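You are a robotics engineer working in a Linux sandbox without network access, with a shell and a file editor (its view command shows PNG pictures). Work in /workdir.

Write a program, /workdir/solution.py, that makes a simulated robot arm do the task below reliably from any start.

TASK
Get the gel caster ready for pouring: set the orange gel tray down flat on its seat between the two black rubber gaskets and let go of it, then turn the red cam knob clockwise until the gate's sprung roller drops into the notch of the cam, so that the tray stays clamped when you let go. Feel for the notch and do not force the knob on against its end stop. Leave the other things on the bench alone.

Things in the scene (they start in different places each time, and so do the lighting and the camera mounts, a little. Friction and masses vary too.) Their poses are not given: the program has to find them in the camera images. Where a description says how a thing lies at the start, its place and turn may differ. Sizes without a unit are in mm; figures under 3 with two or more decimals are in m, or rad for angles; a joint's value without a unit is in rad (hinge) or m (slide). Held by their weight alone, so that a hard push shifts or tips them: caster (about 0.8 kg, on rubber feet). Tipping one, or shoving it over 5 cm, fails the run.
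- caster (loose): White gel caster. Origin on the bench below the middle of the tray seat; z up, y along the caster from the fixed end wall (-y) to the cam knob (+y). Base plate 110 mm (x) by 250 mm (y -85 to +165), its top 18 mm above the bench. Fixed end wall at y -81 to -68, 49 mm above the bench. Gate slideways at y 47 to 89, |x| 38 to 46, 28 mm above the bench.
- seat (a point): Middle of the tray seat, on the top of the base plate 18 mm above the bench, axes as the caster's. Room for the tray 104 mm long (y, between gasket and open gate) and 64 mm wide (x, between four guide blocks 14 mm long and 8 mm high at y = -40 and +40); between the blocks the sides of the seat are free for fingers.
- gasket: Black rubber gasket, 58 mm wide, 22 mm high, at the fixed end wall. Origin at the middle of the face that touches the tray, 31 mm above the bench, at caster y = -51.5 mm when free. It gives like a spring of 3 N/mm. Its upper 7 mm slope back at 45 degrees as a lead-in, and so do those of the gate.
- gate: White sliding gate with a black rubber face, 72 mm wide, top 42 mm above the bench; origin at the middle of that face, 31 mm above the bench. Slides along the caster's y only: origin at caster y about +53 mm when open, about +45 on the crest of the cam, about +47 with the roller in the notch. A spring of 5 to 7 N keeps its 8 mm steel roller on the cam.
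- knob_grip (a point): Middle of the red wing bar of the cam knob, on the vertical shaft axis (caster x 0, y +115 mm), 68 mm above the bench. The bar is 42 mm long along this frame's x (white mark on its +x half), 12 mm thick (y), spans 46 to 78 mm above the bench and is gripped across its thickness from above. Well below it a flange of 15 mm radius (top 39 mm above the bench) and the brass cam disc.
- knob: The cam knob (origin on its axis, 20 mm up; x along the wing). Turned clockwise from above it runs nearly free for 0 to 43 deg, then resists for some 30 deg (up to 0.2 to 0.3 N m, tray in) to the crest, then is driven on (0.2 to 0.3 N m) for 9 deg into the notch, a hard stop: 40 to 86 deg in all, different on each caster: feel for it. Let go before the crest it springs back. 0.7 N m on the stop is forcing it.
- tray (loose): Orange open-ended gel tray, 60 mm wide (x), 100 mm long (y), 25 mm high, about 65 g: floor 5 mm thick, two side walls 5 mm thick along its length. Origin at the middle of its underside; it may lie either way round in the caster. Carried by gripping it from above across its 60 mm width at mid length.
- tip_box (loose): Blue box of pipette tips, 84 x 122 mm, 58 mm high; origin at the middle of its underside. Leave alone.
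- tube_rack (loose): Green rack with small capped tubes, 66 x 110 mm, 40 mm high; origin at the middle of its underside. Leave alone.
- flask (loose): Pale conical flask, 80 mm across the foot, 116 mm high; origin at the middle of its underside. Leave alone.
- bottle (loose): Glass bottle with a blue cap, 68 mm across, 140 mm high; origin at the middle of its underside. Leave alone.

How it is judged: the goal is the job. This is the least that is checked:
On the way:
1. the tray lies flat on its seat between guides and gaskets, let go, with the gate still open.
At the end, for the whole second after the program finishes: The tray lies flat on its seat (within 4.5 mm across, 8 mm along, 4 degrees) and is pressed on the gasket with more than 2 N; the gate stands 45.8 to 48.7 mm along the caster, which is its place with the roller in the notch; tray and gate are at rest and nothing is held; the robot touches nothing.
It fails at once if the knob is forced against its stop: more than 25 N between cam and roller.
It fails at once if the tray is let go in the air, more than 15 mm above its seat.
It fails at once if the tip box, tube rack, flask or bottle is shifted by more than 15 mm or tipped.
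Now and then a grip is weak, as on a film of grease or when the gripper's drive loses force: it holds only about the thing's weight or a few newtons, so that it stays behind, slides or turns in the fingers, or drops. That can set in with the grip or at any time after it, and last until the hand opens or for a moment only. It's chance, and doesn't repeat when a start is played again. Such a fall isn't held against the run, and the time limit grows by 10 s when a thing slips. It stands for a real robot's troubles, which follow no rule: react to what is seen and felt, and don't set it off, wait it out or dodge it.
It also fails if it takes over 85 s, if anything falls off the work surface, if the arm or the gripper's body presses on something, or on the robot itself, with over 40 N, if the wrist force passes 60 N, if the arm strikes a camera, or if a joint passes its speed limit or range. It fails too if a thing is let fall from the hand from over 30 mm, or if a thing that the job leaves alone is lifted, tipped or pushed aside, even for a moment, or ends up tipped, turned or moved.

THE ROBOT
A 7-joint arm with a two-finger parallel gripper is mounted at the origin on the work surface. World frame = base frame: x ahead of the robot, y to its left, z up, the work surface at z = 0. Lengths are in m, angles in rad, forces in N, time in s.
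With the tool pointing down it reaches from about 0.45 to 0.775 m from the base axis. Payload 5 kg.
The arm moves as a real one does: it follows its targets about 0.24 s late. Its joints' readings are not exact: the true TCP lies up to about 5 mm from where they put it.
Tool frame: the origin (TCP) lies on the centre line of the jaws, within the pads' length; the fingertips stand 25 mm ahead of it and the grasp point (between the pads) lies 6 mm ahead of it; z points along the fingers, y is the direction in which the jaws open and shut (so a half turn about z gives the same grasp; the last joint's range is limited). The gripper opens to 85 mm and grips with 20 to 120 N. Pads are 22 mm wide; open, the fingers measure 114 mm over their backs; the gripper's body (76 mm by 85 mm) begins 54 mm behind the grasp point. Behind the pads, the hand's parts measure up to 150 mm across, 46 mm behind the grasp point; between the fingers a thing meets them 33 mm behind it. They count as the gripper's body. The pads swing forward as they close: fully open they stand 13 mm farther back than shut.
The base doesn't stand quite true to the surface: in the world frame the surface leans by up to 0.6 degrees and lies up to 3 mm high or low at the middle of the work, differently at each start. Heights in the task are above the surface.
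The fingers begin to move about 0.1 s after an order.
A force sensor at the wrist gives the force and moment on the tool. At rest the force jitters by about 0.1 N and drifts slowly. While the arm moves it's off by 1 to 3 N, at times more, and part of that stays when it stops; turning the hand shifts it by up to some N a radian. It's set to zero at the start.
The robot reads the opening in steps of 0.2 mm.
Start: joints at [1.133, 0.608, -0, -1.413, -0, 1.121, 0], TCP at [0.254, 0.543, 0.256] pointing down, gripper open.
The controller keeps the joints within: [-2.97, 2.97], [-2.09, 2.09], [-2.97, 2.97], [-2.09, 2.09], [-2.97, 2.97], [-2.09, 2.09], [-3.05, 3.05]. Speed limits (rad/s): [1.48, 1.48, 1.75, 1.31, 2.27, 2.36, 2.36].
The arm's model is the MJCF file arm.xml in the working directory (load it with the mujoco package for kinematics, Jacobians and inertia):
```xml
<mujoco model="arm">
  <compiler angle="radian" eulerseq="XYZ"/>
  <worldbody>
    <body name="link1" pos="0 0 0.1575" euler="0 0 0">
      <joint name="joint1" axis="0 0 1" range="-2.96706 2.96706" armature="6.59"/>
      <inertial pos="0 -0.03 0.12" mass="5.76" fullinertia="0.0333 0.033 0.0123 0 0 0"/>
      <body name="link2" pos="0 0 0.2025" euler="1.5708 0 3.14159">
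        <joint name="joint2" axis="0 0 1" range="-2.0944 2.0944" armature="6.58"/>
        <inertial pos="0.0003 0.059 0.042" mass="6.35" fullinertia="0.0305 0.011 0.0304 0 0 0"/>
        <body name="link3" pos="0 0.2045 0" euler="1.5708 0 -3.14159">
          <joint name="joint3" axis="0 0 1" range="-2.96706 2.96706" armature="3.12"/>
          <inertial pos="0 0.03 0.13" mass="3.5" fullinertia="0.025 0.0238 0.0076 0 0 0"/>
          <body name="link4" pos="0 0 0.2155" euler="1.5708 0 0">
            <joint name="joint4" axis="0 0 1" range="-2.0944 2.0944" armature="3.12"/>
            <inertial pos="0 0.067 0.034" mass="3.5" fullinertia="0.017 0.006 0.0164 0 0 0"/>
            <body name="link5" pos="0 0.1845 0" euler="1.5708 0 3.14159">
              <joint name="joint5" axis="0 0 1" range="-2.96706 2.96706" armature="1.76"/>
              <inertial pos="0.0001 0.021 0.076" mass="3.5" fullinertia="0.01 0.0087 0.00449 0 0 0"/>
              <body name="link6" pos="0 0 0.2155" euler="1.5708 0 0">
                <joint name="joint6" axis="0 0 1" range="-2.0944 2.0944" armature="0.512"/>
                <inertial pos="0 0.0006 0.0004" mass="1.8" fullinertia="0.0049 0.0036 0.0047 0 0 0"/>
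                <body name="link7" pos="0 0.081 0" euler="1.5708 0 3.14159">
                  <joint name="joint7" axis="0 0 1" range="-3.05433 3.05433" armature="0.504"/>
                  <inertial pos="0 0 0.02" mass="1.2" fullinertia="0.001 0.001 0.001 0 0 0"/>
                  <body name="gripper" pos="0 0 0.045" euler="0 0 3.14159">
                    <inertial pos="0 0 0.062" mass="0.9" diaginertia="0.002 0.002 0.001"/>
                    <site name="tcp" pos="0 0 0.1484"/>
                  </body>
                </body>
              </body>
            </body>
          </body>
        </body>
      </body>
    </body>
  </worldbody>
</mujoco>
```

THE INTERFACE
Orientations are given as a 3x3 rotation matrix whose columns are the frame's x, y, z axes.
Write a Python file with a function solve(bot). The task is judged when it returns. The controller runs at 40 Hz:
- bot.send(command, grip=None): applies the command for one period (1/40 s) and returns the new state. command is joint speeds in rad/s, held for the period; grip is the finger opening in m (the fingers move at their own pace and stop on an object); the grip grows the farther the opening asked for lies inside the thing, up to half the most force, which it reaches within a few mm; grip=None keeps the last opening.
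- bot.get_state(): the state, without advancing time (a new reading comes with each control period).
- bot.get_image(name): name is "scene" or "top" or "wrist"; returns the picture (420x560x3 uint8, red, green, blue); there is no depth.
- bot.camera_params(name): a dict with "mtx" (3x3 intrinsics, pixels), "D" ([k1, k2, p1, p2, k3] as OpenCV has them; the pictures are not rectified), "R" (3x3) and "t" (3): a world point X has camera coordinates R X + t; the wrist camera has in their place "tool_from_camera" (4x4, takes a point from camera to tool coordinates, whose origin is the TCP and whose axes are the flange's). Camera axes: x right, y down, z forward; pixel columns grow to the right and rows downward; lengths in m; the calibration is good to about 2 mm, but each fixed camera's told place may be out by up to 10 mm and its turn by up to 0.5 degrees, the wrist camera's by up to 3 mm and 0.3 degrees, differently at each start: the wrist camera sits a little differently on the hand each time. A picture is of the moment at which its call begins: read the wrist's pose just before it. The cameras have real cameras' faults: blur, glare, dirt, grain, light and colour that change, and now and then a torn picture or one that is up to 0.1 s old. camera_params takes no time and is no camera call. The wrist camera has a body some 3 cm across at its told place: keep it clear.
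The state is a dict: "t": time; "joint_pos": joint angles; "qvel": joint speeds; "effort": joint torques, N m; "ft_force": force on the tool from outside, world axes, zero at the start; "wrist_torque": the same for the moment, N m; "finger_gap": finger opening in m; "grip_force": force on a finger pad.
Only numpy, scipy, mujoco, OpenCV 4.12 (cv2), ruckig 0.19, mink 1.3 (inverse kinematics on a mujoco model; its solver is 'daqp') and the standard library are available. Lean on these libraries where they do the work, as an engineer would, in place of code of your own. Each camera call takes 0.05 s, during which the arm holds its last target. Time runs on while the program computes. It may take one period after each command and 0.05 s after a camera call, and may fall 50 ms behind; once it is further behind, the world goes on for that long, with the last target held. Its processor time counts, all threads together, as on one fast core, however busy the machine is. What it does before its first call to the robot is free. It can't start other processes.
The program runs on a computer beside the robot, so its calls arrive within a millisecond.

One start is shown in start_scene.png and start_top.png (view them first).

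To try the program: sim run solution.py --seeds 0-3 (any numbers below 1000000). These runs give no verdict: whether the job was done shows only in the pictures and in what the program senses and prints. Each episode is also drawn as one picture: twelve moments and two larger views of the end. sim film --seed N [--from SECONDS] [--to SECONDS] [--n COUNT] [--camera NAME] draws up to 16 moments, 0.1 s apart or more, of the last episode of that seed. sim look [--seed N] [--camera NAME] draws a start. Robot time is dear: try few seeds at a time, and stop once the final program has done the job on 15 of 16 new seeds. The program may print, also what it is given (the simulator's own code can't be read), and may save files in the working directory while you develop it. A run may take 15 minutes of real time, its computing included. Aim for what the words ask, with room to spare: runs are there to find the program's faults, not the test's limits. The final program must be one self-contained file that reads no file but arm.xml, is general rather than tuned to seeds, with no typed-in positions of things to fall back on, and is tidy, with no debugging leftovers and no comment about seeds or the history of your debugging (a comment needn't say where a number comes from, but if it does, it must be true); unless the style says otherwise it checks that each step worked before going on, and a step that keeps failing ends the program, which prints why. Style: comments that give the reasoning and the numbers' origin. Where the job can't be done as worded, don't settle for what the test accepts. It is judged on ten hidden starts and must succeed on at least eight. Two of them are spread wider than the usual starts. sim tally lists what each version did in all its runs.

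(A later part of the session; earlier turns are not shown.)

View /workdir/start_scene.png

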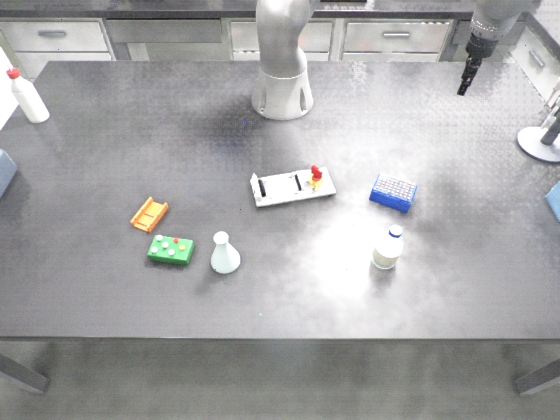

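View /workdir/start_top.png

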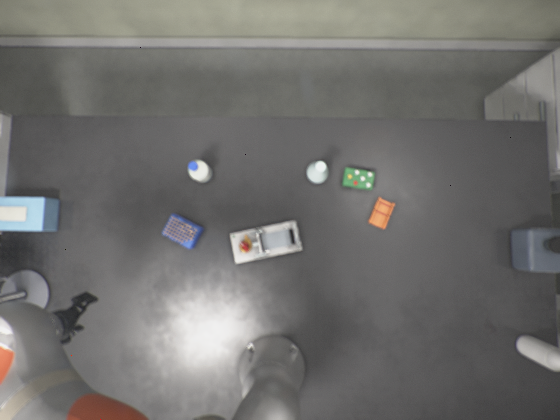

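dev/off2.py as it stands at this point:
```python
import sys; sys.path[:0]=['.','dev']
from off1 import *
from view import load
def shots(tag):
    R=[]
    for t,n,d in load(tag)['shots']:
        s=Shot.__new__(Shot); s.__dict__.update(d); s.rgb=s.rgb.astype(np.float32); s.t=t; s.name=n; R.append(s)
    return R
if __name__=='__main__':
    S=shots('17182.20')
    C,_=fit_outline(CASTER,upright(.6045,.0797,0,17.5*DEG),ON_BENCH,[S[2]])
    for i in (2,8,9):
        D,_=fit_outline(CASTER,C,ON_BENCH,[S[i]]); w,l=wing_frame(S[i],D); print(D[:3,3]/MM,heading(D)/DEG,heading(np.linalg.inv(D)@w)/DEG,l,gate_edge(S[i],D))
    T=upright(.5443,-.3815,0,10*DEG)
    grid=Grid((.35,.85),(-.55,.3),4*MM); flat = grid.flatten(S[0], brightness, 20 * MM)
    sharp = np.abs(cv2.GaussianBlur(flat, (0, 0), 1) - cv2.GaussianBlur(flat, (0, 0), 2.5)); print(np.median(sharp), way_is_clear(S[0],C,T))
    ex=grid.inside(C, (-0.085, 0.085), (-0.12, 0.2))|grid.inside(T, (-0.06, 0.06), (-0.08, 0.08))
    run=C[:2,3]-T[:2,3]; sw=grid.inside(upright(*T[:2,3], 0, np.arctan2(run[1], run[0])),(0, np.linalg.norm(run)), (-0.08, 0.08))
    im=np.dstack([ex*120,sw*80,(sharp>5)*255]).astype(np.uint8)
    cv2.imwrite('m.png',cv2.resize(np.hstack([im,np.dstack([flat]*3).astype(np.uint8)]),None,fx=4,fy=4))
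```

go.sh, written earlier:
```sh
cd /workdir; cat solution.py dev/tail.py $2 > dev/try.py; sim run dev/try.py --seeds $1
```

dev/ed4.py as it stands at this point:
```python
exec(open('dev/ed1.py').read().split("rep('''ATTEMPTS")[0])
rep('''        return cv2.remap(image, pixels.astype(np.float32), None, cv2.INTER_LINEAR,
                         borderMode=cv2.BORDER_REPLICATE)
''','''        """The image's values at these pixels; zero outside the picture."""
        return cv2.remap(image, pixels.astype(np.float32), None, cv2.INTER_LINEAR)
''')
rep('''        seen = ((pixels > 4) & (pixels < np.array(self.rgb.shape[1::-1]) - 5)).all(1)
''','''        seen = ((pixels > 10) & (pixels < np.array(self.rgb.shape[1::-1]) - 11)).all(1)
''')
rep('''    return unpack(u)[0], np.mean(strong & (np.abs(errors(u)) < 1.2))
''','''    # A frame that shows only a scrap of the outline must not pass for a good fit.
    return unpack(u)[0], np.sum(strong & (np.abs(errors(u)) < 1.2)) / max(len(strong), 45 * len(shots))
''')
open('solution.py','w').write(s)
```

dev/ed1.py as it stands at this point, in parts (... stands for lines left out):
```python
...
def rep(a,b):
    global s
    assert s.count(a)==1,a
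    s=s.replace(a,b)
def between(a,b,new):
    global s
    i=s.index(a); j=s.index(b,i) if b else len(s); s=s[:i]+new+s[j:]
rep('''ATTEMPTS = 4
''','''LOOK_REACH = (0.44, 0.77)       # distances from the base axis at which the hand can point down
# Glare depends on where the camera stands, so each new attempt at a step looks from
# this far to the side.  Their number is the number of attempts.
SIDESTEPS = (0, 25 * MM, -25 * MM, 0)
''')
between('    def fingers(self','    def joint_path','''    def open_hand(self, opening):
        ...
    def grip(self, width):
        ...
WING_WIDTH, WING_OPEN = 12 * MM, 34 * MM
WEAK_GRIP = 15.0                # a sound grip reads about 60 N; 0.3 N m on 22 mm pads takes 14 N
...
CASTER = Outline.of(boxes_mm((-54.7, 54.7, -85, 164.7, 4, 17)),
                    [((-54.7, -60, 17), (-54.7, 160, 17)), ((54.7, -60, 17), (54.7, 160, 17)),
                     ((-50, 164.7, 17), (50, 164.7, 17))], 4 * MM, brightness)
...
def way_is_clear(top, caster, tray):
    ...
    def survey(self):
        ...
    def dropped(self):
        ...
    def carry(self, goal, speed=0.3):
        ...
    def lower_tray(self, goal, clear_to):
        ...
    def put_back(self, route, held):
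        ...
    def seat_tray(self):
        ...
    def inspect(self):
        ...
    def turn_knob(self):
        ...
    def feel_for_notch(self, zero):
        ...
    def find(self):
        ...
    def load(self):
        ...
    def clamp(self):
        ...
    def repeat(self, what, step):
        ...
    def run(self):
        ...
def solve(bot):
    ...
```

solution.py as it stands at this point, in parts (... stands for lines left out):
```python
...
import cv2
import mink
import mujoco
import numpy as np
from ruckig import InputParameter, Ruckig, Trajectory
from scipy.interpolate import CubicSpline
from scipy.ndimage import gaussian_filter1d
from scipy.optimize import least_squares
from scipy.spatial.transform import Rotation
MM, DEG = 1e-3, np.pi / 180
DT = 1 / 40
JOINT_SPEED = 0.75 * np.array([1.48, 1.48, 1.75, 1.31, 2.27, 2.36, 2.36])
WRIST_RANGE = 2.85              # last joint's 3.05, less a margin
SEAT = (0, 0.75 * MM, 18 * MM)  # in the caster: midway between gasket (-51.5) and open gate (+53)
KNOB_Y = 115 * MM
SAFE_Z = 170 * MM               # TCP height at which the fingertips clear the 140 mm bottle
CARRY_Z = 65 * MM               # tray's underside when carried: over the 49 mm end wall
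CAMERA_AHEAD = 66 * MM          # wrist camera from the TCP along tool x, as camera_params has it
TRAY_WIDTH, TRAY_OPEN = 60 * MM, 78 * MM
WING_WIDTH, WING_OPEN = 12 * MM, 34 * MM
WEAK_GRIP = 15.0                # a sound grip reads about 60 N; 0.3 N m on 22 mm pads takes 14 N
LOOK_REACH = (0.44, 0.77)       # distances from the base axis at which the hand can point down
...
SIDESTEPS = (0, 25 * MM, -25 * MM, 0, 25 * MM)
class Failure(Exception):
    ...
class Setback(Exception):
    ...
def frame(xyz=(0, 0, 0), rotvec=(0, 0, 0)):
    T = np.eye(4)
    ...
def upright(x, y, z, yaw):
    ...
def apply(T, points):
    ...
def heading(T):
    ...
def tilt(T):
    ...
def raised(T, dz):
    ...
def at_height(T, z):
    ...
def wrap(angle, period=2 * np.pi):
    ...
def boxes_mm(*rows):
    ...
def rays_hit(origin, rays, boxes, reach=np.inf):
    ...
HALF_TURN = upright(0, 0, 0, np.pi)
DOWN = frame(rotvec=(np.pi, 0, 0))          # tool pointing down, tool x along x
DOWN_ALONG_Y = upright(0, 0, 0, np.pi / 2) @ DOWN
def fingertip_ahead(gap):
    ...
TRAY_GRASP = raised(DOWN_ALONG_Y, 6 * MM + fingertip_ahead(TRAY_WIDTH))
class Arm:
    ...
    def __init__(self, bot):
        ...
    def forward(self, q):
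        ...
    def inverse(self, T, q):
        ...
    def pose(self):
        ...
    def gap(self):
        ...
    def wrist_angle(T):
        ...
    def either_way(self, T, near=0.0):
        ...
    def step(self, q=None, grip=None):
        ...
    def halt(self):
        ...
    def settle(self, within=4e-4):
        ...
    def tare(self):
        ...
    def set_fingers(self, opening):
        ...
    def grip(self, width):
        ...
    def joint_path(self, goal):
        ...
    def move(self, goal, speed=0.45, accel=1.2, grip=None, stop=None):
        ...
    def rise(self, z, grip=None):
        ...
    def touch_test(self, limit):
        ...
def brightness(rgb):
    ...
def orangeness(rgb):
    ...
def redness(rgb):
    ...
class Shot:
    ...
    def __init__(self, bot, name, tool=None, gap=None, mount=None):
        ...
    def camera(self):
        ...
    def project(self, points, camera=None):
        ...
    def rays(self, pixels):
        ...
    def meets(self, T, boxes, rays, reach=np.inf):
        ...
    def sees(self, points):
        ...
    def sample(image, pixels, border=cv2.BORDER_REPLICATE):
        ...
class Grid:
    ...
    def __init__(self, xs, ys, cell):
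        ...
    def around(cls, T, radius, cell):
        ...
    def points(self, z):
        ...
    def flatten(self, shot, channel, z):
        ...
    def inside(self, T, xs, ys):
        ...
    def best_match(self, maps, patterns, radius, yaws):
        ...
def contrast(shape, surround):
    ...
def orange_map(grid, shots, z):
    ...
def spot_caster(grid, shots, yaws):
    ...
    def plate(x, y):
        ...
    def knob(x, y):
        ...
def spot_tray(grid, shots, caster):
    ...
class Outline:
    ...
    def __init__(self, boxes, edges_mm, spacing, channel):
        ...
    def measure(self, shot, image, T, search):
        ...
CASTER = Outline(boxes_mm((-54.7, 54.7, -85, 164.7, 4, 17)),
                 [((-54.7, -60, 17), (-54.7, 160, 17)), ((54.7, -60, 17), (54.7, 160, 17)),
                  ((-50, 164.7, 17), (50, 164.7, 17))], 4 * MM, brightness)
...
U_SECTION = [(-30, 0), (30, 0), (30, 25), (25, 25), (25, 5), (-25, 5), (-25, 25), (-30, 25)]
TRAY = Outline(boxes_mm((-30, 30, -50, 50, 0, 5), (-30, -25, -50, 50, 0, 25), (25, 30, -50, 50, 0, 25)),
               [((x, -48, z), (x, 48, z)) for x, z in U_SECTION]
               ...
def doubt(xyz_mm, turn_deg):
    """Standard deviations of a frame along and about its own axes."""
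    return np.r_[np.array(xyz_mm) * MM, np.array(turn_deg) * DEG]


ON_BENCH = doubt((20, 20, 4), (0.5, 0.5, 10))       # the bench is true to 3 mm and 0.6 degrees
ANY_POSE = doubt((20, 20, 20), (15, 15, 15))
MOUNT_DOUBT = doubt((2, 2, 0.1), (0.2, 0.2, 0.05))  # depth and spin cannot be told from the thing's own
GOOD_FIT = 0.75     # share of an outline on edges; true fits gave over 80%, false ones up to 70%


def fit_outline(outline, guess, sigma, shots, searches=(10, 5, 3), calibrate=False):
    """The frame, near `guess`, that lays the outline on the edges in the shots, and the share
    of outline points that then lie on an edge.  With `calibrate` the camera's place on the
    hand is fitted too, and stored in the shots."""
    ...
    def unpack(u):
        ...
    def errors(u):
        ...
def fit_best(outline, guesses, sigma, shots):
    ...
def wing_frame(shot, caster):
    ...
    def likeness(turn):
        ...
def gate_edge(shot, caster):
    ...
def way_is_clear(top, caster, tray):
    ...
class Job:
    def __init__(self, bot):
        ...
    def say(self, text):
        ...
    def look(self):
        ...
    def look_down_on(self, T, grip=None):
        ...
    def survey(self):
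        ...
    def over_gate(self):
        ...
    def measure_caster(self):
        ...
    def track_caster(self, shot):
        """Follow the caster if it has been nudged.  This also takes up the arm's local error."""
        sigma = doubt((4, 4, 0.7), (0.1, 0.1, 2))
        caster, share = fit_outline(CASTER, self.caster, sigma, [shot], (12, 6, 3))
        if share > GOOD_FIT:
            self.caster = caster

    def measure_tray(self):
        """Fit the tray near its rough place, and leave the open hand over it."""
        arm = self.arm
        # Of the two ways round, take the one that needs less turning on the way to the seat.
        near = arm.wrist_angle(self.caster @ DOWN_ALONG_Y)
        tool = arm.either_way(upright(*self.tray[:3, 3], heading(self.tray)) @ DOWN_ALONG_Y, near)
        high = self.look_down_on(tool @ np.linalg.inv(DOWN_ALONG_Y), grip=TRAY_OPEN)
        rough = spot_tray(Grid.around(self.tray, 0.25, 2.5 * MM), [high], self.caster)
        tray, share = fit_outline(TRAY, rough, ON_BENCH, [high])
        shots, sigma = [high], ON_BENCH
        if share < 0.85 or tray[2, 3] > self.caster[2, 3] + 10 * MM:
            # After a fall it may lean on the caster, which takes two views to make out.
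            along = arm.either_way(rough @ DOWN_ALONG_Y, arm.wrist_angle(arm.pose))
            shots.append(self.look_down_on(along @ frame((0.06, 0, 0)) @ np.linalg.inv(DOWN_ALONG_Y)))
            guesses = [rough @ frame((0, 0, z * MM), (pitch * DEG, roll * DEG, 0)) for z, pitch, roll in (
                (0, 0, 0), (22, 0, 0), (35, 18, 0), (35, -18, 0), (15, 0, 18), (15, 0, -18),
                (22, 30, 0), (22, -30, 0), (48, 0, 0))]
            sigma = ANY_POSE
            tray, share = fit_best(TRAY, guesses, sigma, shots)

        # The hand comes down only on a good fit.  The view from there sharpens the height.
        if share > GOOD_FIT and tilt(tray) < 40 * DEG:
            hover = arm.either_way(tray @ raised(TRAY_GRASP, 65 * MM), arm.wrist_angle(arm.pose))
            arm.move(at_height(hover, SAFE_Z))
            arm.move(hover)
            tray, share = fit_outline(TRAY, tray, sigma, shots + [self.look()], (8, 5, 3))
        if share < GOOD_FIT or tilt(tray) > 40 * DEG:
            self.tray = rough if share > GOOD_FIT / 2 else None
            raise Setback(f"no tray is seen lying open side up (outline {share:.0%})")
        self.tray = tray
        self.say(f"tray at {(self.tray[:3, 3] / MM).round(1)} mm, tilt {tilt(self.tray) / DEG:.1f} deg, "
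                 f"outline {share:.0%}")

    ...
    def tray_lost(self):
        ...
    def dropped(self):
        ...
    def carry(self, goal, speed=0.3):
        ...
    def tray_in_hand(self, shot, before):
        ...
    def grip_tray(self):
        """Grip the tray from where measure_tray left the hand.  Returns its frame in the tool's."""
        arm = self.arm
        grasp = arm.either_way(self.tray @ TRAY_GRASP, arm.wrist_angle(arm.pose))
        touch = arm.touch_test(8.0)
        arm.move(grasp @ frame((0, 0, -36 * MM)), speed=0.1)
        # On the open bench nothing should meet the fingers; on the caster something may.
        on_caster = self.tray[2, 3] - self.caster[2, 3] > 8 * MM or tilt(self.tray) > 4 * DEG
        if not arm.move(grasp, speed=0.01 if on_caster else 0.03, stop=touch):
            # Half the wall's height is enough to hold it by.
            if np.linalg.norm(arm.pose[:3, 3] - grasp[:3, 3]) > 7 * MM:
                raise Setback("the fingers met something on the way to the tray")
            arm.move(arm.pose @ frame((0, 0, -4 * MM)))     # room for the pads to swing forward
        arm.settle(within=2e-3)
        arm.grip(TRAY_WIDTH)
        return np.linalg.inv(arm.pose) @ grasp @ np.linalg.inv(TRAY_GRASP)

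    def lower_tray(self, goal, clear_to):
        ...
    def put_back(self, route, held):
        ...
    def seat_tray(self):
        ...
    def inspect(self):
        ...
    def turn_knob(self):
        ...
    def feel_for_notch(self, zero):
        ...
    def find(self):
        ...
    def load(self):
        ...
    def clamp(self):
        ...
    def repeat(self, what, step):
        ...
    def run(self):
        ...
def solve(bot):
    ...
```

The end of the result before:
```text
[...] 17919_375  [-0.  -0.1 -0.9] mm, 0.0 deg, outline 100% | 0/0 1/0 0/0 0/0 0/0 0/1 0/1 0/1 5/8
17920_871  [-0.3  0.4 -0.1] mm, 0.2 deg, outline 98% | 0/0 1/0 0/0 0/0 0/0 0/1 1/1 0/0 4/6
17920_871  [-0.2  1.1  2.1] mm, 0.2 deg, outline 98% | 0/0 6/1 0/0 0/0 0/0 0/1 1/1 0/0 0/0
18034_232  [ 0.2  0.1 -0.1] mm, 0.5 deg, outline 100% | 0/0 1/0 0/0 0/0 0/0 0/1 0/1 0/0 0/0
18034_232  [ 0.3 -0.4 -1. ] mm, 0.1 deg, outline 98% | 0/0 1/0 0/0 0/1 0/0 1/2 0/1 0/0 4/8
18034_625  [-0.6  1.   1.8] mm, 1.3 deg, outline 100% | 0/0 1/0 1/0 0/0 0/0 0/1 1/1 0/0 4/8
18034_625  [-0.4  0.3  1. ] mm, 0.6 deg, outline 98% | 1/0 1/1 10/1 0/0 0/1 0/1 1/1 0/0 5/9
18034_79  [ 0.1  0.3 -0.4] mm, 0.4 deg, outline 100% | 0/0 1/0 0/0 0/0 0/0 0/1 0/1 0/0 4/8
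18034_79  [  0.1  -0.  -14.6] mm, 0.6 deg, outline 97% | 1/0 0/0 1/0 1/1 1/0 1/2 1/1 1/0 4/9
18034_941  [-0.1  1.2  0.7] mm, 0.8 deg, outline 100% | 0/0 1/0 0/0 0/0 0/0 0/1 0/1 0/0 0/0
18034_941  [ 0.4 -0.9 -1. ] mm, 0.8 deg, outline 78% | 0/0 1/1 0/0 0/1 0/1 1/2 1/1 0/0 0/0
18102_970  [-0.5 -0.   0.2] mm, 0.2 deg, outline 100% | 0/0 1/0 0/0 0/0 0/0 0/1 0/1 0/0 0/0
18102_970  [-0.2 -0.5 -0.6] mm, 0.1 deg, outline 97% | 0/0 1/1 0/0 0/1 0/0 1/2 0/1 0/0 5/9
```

```bash
cd /workdir; cat > dev/ed6.py <<'E'
exec(open('dev/ed1.py').read().split("rep('''ATTEMPTS")[0])
rep('''            sigma = ANY_POSE
            tray, share = fit_best(TRAY, guesses, sigma, shots)
''','''            tray, share = fit_best(TRAY, guesses, ANY_POSE, shots)
            if self.on_bench(tray):     # it was only glare
                tray = upright(*tray[:3, 3], heading(tray))
            else:
                sigma = ANY_POSE
''')
rep("if share < 0.85 or tray[2, 3] > self.caster[2, 3] + 10 * MM:","if share < 0.85 or not self.on_bench(tray):")
rep('''    def measure_tray(self):''','''    def on_bench(self, tray):
        """Propped on the caster's 18 mm plate, the tray would lean by 10 degrees or more."""
        return tray[2, 3] < self.caster[2, 3] + 10 * MM and tilt(tray) < 6 * DEG

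    def measure_tray(self):''')
rep('''        on_caster = self.tray[2, 3] - self.caster[2, 3] > 8 * MM or tilt(self.tray) > 4 * DEG
        if not arm.move(grasp, speed=0.01 if on_caster else 0.03, stop=touch):''','''        if not arm.move(grasp, speed=0.03 if self.on_bench(self.tray) else 0.01, stop=touch):''')
rep('GOOD_FIT = 0.75     # share of an outline on edges; true fits gave over 80%, false ones up to 70%','GOOD_FIT = 0.75     # share of an outline on edges; glare can wash out up to a quarter')
open('solution.py','w').write(s)
E
python3 dev/ed6.py; sh dev/go.sh 24; sh dev/go.sh 30-33;  sed -n '/^class Job/,$p' solution.py
```

```text
seed 24: ran (42.82 s, 0.27 s of it while the program computed)
  peaks (forces smoothed over 0.04 s; joint_speed as a share of its limit): {'wrist_N': 15.19, 'joint_speed': 0.71}
  printed:
    log 18324_941
      6.4 s  caster at [483.1  63.7   4.1] mm, outline 96%
     11.8 s  tray at [ 569.5 -362.6    1. ] mm, tilt 0.5 deg, outline 99%
     16.0 s  tray moved in the hand by [0.1 0.9 1.3] mm, 0.4 deg, outline 100%
     16.0 s  carrying the tray 65 mm above the bench
     19.7 s  tray moved in the hand by [ 0.4 -2.2 -1.3] mm, 0.3 deg, outline 84%
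     25.5 s  tray stopped -0.2 mm above the seat
     27.3 s  tray off its seat by [-0.8  1.3] mm, highest corner 0.6 mm, outline 92%
     27.3 s  wing at 34 deg, likeness 0.62
     37.7 s  over the crest at 57 deg, in the notch at 65 deg; torque 0.21, -0.24, -0.06 N m
     41.4 s  tray off its seat by [-2.7  1.3] mm, highest corner 9.2 mm, outline 76%
     41.4 s  gate closed by 5.3 mm
    Stopped: the gate is shut, but the tray is not seen flat on its seat
seed 24 drawn, picture: /workdir/pics/film_28_24.png
1 run
seed 30: ran (41.33 s, 0.33 s of it while the program computed)
  peaks (forces smoothed over 0.04 s; joint_speed as a share of its limit): {'wrist_N': 17.81, 'joint_speed': 0.71}
  printed:
    log 18390_620
      6.9 s  caster at [476.5 -46.5  -0.6] mm, outline 100%
     11.8 s  tray at [ 458.8 -320.7    1.5] mm, tilt 0.8 deg, outline 99%
     15.9 s  tray moved in the hand by [0.7 0.1 0.3] mm, 0.2 deg, outline 100%
     15.9 s  carrying the tray 65 mm above the bench
     19.1 s  tray moved in the hand by [ 0.1 -0.4 -1.2] mm, 0.6 deg, outline 91%
     24.8 s  tray stopped 0.2 mm above the seat
     26.7 s  tray off its seat by [-0.2  0.5] mm, highest corner 0.9 mm, outline 100%
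     26.7 s  wing at 32 deg, likeness 0.79
     36.3 s  over the crest at 43 deg, in the notch at 53 deg; torque 0.24, -0.19, -0.01 N m
     39.9 s  tray off its seat by [-0.2 -3.6] mm, highest corner -0.8 mm, outline 100%
     39.9 s  gate closed by 5.5 mm
     39.9 s  the tray is clamped
seed 31: ran (45.69 s, 0.29 s of it while the program computed)
  peaks (forces smoothed over 0.04 s; joint_speed as a share of its limit): {'wrist_N': 13.5, 'joint_speed': 0.71}
  printed:
    log 18390_862
      6.4 s  caster at [552.2  12.2   3.3] mm, outline 100%
     12.1 s  tray at [ 497.6 -351.5    2.1] mm, tilt 0.3 deg, outline 99%
     16.3 s  tray moved in the hand by [-0.5  0.5  1. ] mm, 0.1 deg, outline 97%
     16.3 s  carrying the tray 65 mm above the bench
     19.8 s  tray moved in the hand by [ 0.3 -0.2 -0.8] mm, 0.0 deg, outline 95%
     26.8 s  tray stopped -4.8 mm above the seat
     28.7 s  tray off its seat by [ 0.  -0.4] mm, highest corner 1.4 mm, outline 100%
     28.7 s  wing at 32 deg, likeness 0.85
     40.4 s  over the crest at 76 deg, in the notch at 84 deg; torque 0.31, -0.13, 0.05 N m
     44.2 s  tray off its seat by [-0.1 -3. ] mm, highest corner 2.3 mm, outline 91%
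     44.2 s  gate closed by 5.5 mm
     44.2 s  the tray is clamped
seed 32: ran (40.87 s, 0.29 s of it while the program computed)
  peaks (forces smoothed over 0.04 s; joint_speed as a share of its limit): {'wrist_N': 14.97, 'joint_speed': 0.71}
  printed:
    log 18390_370
      6.4 s  caster at [615.   61.4   5.2] mm, outline 99%
     12.1 s  tray at [ 523.7 -244.9    5.6] mm, tilt 0.2 deg, outline 100%
     16.2 s  tray moved in the hand by [0.1 0.5 0. ] mm, 0.0 deg, outline 100%
     16.2 s  carrying the tray 65 mm above the bench
     19.6 s  tray moved in the hand by [ 0.2 -0.1 -0.9] mm, 0.3 deg, outline 98%
     25.1 s  tray stopped 1.0 mm above the seat
     27.0 s  tray off its seat by [-0.4 -0.8] mm, highest corner 1.6 mm, outline 100%
     27.0 s  wing at 32 deg, likeness 0.76
     36.0 s  over the crest at 38 deg, in the notch at 47 deg; torque 0.27, -0.17, 0.01 N m
     39.4 s  tray off its seat by [-0.  -3.4] mm, highest corner 1.4 mm, outline 100%
     39.4 s  gate closed by 5.3 mm
     39.4 s  the tray is clamped
seed 33: ran (41.88 s, 0.3 s of it while the program computed)
  peaks (forces smoothed over 0.04 s; joint_speed as a share of its limit): {'wrist_N': 15.5, 'joint_speed': 0.71}
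  printed:
    log 18390_888
      6.5 s  caster at [483.6  31.4   2.3] mm, outline 100%
     11.4 s  tray at [ 612.9 -204.     3.1] mm, tilt 0.2 deg, outline 100%
     15.5 s  tray moved in the hand by [0.  0.4 0.8] mm, 0.7 deg, outline 97%
     15.5 s  carrying the tray 65 mm above the bench
     18.7 s  tray moved in the hand by [ 0.2 -0.  -0.4] mm, 0.2 deg, outline 93%
     24.1 s  tray stopped 1.6 mm above the seat
     25.9 s  tray off its seat by [-0.1 -0.1] mm, highest corner 2.2 mm, outline 100%
     25.9 s  wing at 32 deg, likeness 0.78
     36.7 s  over the crest at 63 deg, in the notch at 71 deg; torque 0.28, -0.14, 0.04 N m
     40.4 s  tray off its seat by [ 0.1 -3.2] mm, highest corner 1.0 mm, outline 100%
     40.4 s  gate closed by 5.8 mm
     40.4 s  the tray is clamped
seed 30 drawn, picture: /workdir/pics/film_32_30.png
seed 31 drawn, picture: /workdir/pics/film_32_31.png
seed 32 drawn, picture: /workdir/pics/film_32_32.png
seed 33 drawn, picture: /workdir/pics/film_32_33.png
4 run
class Job:
    def __init__(self, bot):
        self.bot, self.arm = bot, Arm(bot)
        self.home = self.arm.pose
        self.mount = np.array(bot.camera_params("wrist")["tool_from_camera"])
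        self.sidestep = 0
        self.caster = self.tray = None      # their frames as last known
        self.top = None                     # the top camera's picture of the bench
        self.overview = None                # the latest wrist picture of the whole caster
        self.open_gate = None               # gate_edge() before the knob is turned

    def say(self, text):
        print(f"{self.arm.state['t']:5.1f} s  {text}")

    def look(self):
        # A picture may be 0.1 s old, so it is taken at rest.
        self.arm.settle()
        return Shot(self.bot, "wrist", self.arm.pose, self.arm.gap, self.mount)

    def look_down_on(self, T, grip=None):
        """Look from the safe height with the camera over T's origin and tool x along T's y."""
        arm = self.arm
        camera = upright(*T[:2, 3], SAFE_Z, heading(T)) @ frame((self.sidestep, 0, 0)) @ DOWN_ALONG_Y
        tool = camera @ frame((-CAMERA_AHEAD, 0, 0))
        radius = np.linalg.norm(tool[:2, 3])
        tool[:2, 3] *= np.clip(radius, *LOOK_REACH) / radius
        wrist = arm.wrist_angle(tool)
        tool = tool @ upright(0, 0, 0, np.clip(wrist, -WRIST_RANGE, WRIST_RANGE) - wrist)
        arm.rise(SAFE_Z)
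        arm.move(tool, grip=grip)
        return self.look()

    # -- finding things

    def survey(self):
        """Rough places from both fixed cameras; glare seldom blinds both at the same spot."""
        self.arm.rise(SAFE_Z)
        self.arm.move(self.home)        # out of the cameras' way
        self.arm.settle(within=0.02)
        shots = [Shot(self.bot, "top"), Shot(self.bot, "scene")]
        grid = Grid((0.2, 0.9), (-0.64, 0.64), 5 * MM)      # the arm's reach and a margin
        if self.overview is None:
            self.caster = spot_caster(grid, shots, np.arange(0, 360, 6) * DEG)
        self.top, self.tray = shots[0], spot_tray(grid, shots, self.caster)

    def over_gate(self):
        """From over the gate the camera sees seat and knob, and the plate's top edges alone."""
        return self.caster @ frame((0, 57 * MM, 0))

    def measure_caster(self):
        """Fit the caster in two views half a turn apart.  An error in the camera's place on
        the hand shifts the two opposite ways, so it is found along with the caster."""
        first = self.look_down_on(self.over_gate())
        yaws = heading(self.caster) + np.arange(-16, 17, 2) * DEG
        rough = spot_caster(Grid.around(self.over_gate(), 0.2, 2.5 * MM), [first], yaws)
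        self.caster, share = fit_outline(CASTER, rough, ON_BENCH, [first], (18, 10, 5, 3))
        if share < GOOD_FIT:
            raise Setback("the caster is not where the fixed cameras put it")
        second = self.look_down_on(self.over_gate() @ HALF_TURN)
        self.caster, share = fit_outline(CASTER, self.caster, ON_BENCH, [first, second],
                                         (8, 5, 3, 3), calibrate=True)
        if share < GOOD_FIT:
            raise Setback(f"the caster's outline fits badly ({share:.0%})")
        self.mount, self.overview = first.mount, first
        self.say(f"caster at {(self.caster[:3, 3] / MM).round(1)} mm, outline {share:.0%}")

    def track_caster(self, shot):
        """Follow the caster if it has been nudged.  This also takes up the arm's local error."""
        sigma = doubt((4, 4, 0.7), (0.1, 0.1, 2))
        caster, share = fit_outline(CASTER, self.caster, sigma, [shot], (12, 6, 3))
        if share > GOOD_FIT:
            self.caster = caster

    def on_bench(self, tray):
        """Propped on the caster's 18 mm plate, the tray would lean by 10 degrees or more."""
        return tray[2, 3] < self.caster[2, 3] + 10 * MM and tilt(tray) < 6 * DEG

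    def measure_tray(self):
        """Fit the tray near its rough place, and leave the open hand over it."""
        arm = self.arm
        # Of the two ways round, take the one that needs less turning on the way to the seat.
        near = arm.wrist_angle(self.caster @ DOWN_ALONG_Y)
        tool = arm.either_way(upright(*self.tray[:3, 3], heading(self.tray)) @ DOWN_ALONG_Y, near)
        high = self.look_down_on(tool @ np.linalg.inv(DOWN_ALONG_Y), grip=TRAY_OPEN)
        rough = spot_tray(Grid.around(self.tray, 0.25, 2.5 * MM), [high], self.caster)
        tray, share = fit_outline(TRAY, rough, ON_BENCH, [high])
        shots, sigma = [high], ON_BENCH
        if share < 0.85 or not self.on_bench(tray):
            # After a fall it may lean on the caster, which takes two views to make out.
            along = arm.either_way(rough @ DOWN_ALONG_Y, arm.wrist_angle(arm.pose))
            shots.append(self.look_down_on(along @ frame((0.06, 0, 0)) @ np.linalg.inv(DOWN_ALONG_Y)))
            guesses = [rough @ frame((0, 0, z * MM), (pitch * DEG, roll * DEG, 0)) for z, pitch, roll in (
                (0, 0, 0), (22, 0, 0), (35, 18, 0), (35, -18, 0), (15, 0, 18), (15, 0, -18),
                (22, 30, 0), (22, -30, 0), (48, 0, 0))]
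            tray, share = fit_best(TRAY, guesses, ANY_POSE, shots)
            if self.on_bench(tray):     # it was only glare
                tray = upright(*tray[:3, 3], heading(tray))
            else:
                sigma = ANY_POSE

        # The hand comes down only on a good fit.  The view from there sharpens the height.
        if share > GOOD_FIT and tilt(tray) < 40 * DEG:
            hover = arm.either_way(tray @ raised(TRAY_GRASP, 65 * MM), arm.wrist_angle(arm.pose))
            arm.move(at_height(hover, SAFE_Z))
            arm.move(hover)
            tray, share = fit_outline(TRAY, tray, sigma, shots + [self.look()], (8, 5, 3))
        if share < GOOD_FIT or tilt(tray) > 40 * DEG:
            self.tray = rough if share > GOOD_FIT / 2 else None
            raise Setback(f"no tray is seen lying open side up (outline {share:.0%})")
        self.tray = tray
        self.say(f"tray at {(self.tray[:3, 3] / MM).round(1)} mm, tilt {tilt(self.tray) / DEG:.1f} deg, "
                 f"outline {share:.0%}")

    # -- moving the tray

    def tray_lost(self):
        return self.arm.gap < TRAY_WIDTH - 4 * MM

    def dropped(self):
        """Note that the tray is somewhere below the hand."""
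        self.tray = self.arm.pose @ np.linalg.inv(TRAY_GRASP)
        return Setback("the tray slipped out of the fingers")

    def carry(self, goal, speed=0.3):
        if not self.arm.move(goal, speed=speed, accel=0.6, stop=self.tray_lost):
            raise self.dropped()

    def tray_in_hand(self, shot, before):
        """The tray's frame in the tool's, and whether it still sits as it did `before`."""
        if self.tray_lost():
            raise self.dropped()
        # The pads leave it free to slide and to pitch, but hardly to roll or to yaw.
        expected = shot.tool @ before
        tray, share = fit_outline(TRAY, expected, doubt((2, 4, 3), (3, 0.2, 0.4)), [shot], (10, 6, 4, 3))
        if share < GOOD_FIT:
            guesses = [expected @ frame((0, 0, dz * MM), (pitch * DEG, 0, 0))
                       for dz in (0, -10) for pitch in (0, 15, -15, 35, -35)]
            moved, moved_share = fit_best(TRAY, guesses, doubt((2, 15, 15), (15, 0.3, 0.5)), [shot])
            if moved_share > share + 0.1:
                tray, share = moved, moved_share
        slip = np.linalg.inv(expected) @ tray
        self.say(f"tray moved in the hand by {(slip[:3, 3] / MM).round(1)} mm, {tilt(slip) / DEG:.1f} deg, "
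                 f"outline {share:.0%}")
        if share < GOOD_FIT / 2:
            return before, False        # it is between the fingers, but not seen well
        steady = np.linalg.norm(slip[:3, 3]) < 7 * MM and tilt(slip) < 10 * DEG
        return np.linalg.inv(shot.tool) @ tray, steady

    def grip_tray(self):
        """Grip the tray from where measure_tray left the hand.  Returns its frame in the tool's."""
        arm = self.arm
        grasp = arm.either_way(self.tray @ TRAY_GRASP, arm.wrist_angle(arm.pose))
        touch = arm.touch_test(8.0)
        arm.move(grasp @ frame((0, 0, -36 * MM)), speed=0.1)
        # On the open bench nothing should meet the fingers; on the caster something may.
        if not arm.move(grasp, speed=0.03 if self.on_bench(self.tray) else 0.01, stop=touch):
            # Half the wall's height is enough to hold it by.
            if np.linalg.norm(arm.pose[:3, 3] - grasp[:3, 3]) > 7 * MM:
                raise Setback("the fingers met something on the way to the tray")
            arm.move(arm.pose @ frame((0, 0, -4 * MM)))     # room for the pads to swing forward
        arm.settle(within=2e-3)
        arm.grip(TRAY_WIDTH)
        return np.linalg.inv(arm.pose) @ grasp @ np.linalg.inv(TRAY_GRASP)

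    def lower_tray(self, goal, clear_to):
        """Lower the tool toward `goal`, and a little past, until the tray has support.  Nothing
        is in the way down to `clear_to` above the goal.  Returns the height left to the goal."""
        arm = self.arm
        arm.settle(within=2e-3)
        touch = arm.touch_test(4.0)     # above the 1 to 3 N that motion adds to the reading
        # The arm is stiff and late: a touch was measured to peak at some 3.5 N per mm/s.
        # In a weak grip the tray gives no touch but slides up until the fingertips land.
        for height, speed in ((clear_to, 0.05), (3 * MM, 0.009), (-6 * MM, 0.004)):
            if not arm.move(raised(goal, height), speed=speed, stop=lambda: touch() or self.tray_lost()):
                break
        if self.tray_lost():
            raise self.dropped()
        return arm.pose[2, 3] - goal[2, 3]

    def put_back(self, route, held):
        """Retrace `route` and set the tray down where it was picked up, to take it afresh."""
        for goal in route[::-1]:
            self.carry(goal)
        goal = self.arm.either_way(self.tray @ TRAY_GRASP, self.arm.wrist_angle(self.arm.pose))
        goal = goal @ np.linalg.inv(TRAY_GRASP) @ np.linalg.inv(held)
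        self.carry(raised(goal, 26 * MM))
        self.lower_tray(goal, 18 * MM)      # it may go on sliding, by the pads' length at most
        self.arm.set_fingers(TRAY_OPEN)

    def seat_tray(self):
        arm = self.arm
        self.measure_tray()
        # Carry it low where the way is clear: if it slips, a short fall leaves it upright.
        height = CARRY_Z if way_is_clear(self.top, self.caster, self.tray) else SAFE_Z - 10 * MM
        held = self.grip_tray()

        self.carry(raised(arm.pose, 28 * MM), speed=0.1)
        held, steady = self.tray_in_hand(self.look(), held)
        if not steady:
            self.put_back([], held)
            raise Setback("the tray moved in the fingers and was put back")

        # The camera goes on the knob's side, where it sees most of the plate past the tray.
        seat = frame(SEAT)
        if abs(arm.wrist_angle(self.caster @ seat @ TRAY_GRASP)) > WRIST_RANGE:
            seat = seat @ HALF_TURN
        hover = raised(self.caster @ seat @ TRAY_GRASP, CARRY_Z - SEAT[2])
        z = max(hover[2, 3] + height - CARRY_Z, arm.pose[2, 3])
        route = [upright(*arm.pose[:2, 3], z, heading(arm.pose)) @ DOWN, at_height(hover, z)]
        self.say(f"carrying the tray {height / MM:.0f} mm above the bench")
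        for goal in route:
            self.carry(goal)

        # There is 2 mm of room to each side.  If the tray lands on a guide block or a
        # gasket (8 mm or more too high) it is lifted off and tried a little to the side.
        for side in (0, 1.8 * MM, -1.8 * MM):
            if abs(arm.pose[2, 3] - hover[2, 3]) > 5 * MM:
                self.carry(hover)
            # Tray and caster are fitted in one picture, so the errors of arm and camera cancel.
            shot = self.look()
            held, _ = self.tray_in_hand(shot, held)
            if tilt(held) > 20 * DEG:
                break
            shot.hidden_by.append((shot.tool @ held, boxes_mm((-33, 33, -53, 53, 0, 27))))
            self.track_caster(shot)
            place = self.caster @ seat @ frame((side, 0, 0))
            goal = place @ np.linalg.inv(held)
            self.carry(raised(goal, 36 * MM), speed=0.1)
            above = self.lower_tray(goal, 26 * MM)      # the gate's top is 24 mm above the seat
            self.say(f"tray stopped {above / MM:.1f} mm above the seat")
            if above > 4.5 * MM:
                # It may only have slid down in the fingers.
                held, _ = self.tray_in_hand(self.look(), held)
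                above = (arm.pose @ held)[2, 3] - place[2, 3]
            if above < 4.5 * MM:
                arm.set_fingers(TRAY_WIDTH + 12 * MM)
                self.tray = place
                return
        self.put_back(route, held)
        raise Setback("the tray would not go on its seat and was put back")

    def inspect(self):
        """Look over the caster.  Returns whether the tray lies on its seat."""
        self.overview = self.look_down_on(self.over_gate(), grip=TRAY_OPEN)
        self.track_caster(self.overview)
        seat = self.caster @ frame(SEAT)
        tray, share = fit_outline(TRAY, seat, doubt((5, 5, 3), (4, 2.5, 5)), [self.overview], (8, 5, 3))
        off = np.linalg.inv(seat) @ tray
        corner = apply(off, [(x * MM, y * MM, 0) for x in (-30, 30) for y in (-50, 50)])[:, 2].max()
        self.say(f"tray off its seat by {(off[:2, 3] / MM).round(1)} mm, "
                 f"highest corner {corner / MM:.1f} mm, outline {share:.0%}")
        # On a guide block or a gasket a corner would stand at least 8 mm high.
        return (share > GOOD_FIT and abs(off[0, 3]) < 3.5 * MM and abs(off[1, 3]) < 7 * MM
                and corner < 5.5 * MM and abs(heading(off)) < 4 * DEG)

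    # -- the knob

    def turn_knob(self):
        arm = self.arm
        wing, likeness = wing_frame(self.overview, self.caster)
        self.say(f"wing at {heading(np.linalg.inv(self.caster) @ wing) / DEG:.0f} deg, likeness {likeness:.2f}")
        if likeness < 0.5:
            raise Setback("the knob's wing is not seen clearly")
        # The grasp point is 6 mm ahead of the TCP.  The last joint needs a quarter turn of room.
        grasp = arm.either_way(raised(wing @ DOWN, 6 * MM), near=-np.pi / 4)
        arm.move(at_height(grasp, SAFE_Z), grip=WING_OPEN)
        arm.move(raised(grasp, 36 * MM))
        arm.settle(within=3e-3)
        if not arm.move(grasp, speed=0.04, stop=arm.touch_test(8.0)):
            raise Setback("the fingers met something on the way to the knob")
        arm.settle(within=1e-3)
        zero = arm.tare()[1, 2]
        try:
            arm.grip(WING_WIDTH)
            self.feel_for_notch(zero)
        finally:
            arm.halt()
            arm.set_fingers(WING_OPEN)

    def feel_for_notch(self, zero):
        """Turn the last joint, whose axis is the knob's, until the notch is felt.

        The knob resists with 0.2 to 0.3 N m up to the crest, then pulls on as hard, and lets
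        off in the notch.  The sensor's offset creeps with the turn (0.15 N m a radian was
        seen), so all is told by changes of the torque, not by its level.
        """
        arm = self.arm
        start, gap = arm.target[6], arm.gap
        torques, crest = [0.0], None        # the torque resisting the turn, period by period
        while True:
            # Past the crest only 9 degrees are left, and the arm is 0.24 s behind its target.
            speed = (14 if crest is None else 4) * DEG
            arm.step(arm.target + np.eye(7)[6] * speed * DT)
            turned = arm.state["joint_pos"][6] - start
            torques.append((torques[-1] + arm.state["wrist_torque"][2] - zero) / 2)
            recent = torques[-60:]          # 1.5 s: some 20 degrees before the crest
            rise, fall = torques[-1] - min(recent), max(recent) - torques[-1]
            if arm.gap > gap + 1.5 * MM or arm.state["grip_force"] < WEAK_GRIP:
                # Turning on would let the hand get ahead and then wrench the knob after it.
                raise Setback("the grip on the knob gave way")
            if crest is None:
                # The cam's first 10 degrees are light, so there a steep rise can only be the stop.
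                if rise > (0.25 if turned < 10 * DEG else 0.42):
                    raise Setback("the knob resists more than its cam should")
                if turned > 95 * DEG:
                    raise Setback("no crest was felt")
                if fall > 0.25:
                    crest, at_crest = turned, len(torques) - 1
            elif torques[-1] > min(torques[at_crest:]) + 0.18 or turned > crest + 12 * DEG:
                self.say(f"over the crest at {crest / DEG:.0f} deg, in the notch at {turned / DEG:.0f} deg; "
                         f"torque {max(torques):.2f}, {min(torques):.2f}, {torques[-1]:.2f} N m")
                return

    # -- the three steps

    def find(self):
        self.survey()
        self.measure_caster()

    def load(self):
        if self.tray is None:
            self.survey()
        # A tray that slipped out right over its seat may have fallen into place.
        over_seat = np.linalg.norm(self.tray[:2, 3] - self.caster[:2, 3]) < 15 * MM
        if not (over_seat and self.inspect()):
            self.seat_tray()
            if not self.inspect():
                raise Setback("the tray does not lie flat on its seat")
        self.open_gate = gate_edge(self.overview, self.caster)

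    def clamp(self):
        try:
            self.turn_knob()
        except Setback as setback:
            self.say(setback)       # past the crest the cam finishes by itself, so look first
        seated = self.inspect()
        travel = self.open_gate - gate_edge(self.overview, self.caster)
        self.say(f"gate closed by {travel / MM:.1f} mm")
        # With the roller in the notch the gate has gone 6 mm; short of the crest it springs back.
        if abs(travel - 6 * MM) > 2.2 * MM:
            raise Setback("the gate is not in its clamped place")
        if not seated:
            raise Failure("the gate is shut, but the tray is not seen flat on its seat")

    def repeat(self, what, step):
        for self.sidestep in SIDESTEPS:
            try:
                return step()
            except Setback as setback:
                self.say(f"{what}: {setback}")
        self.arm.rise(SAFE_Z)
        raise Failure(f"{what} failed {len(SIDESTEPS)} times")

    def run(self):
        self.repeat("finding the caster", self.find)
        self.repeat("seating the tray", self.load)
        self.repeat("clamping", self.clamp)
        self.say("the tray is clamped")


def solve(bot):
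    try:
        Job(bot).run()
    except Failure as failure:
        print(f"Stopped: {failure}")
```

```bash
cd /workdir; python3 - <<'E'
import sys; sys.path[:0]=['.','dev']
from off2 import *
S=shots('18324_941')[-2:]+shots('17456.25')[-1:]; O=[]
for s in S:
    C=spot_caster(Grid.around(s.camera,.2,.0025),[s],heading(s.tool)-np.pi/2+np.arange(-4,5,2)*DEG); C,_=fit_outline(CASTER,C,ON_BENCH,[s],(18,10,5,3))
    T,sh=fit_outline(TRAY,C@frame(SEAT),doubt((5, 5, 3), (4, 2.5, 5)),[s],(8,5,3))
    O.append(np.vstack([draw(s,TRAY,T)[20:560,420:720],cv2.resize(np.dstack([np.clip(orangeness(s.rgb)*1.5+40,0,255)]*3).astype(np.uint8),None,fx=2,fy=2)[250:560,420:720]]))
cv2.imwrite('p.png',cv2.resize(np.hstack(O),None,fx=1.8,fy=1.8))
E
```

View /workdir/p.png

View /workdir/pics/film_28_24.png

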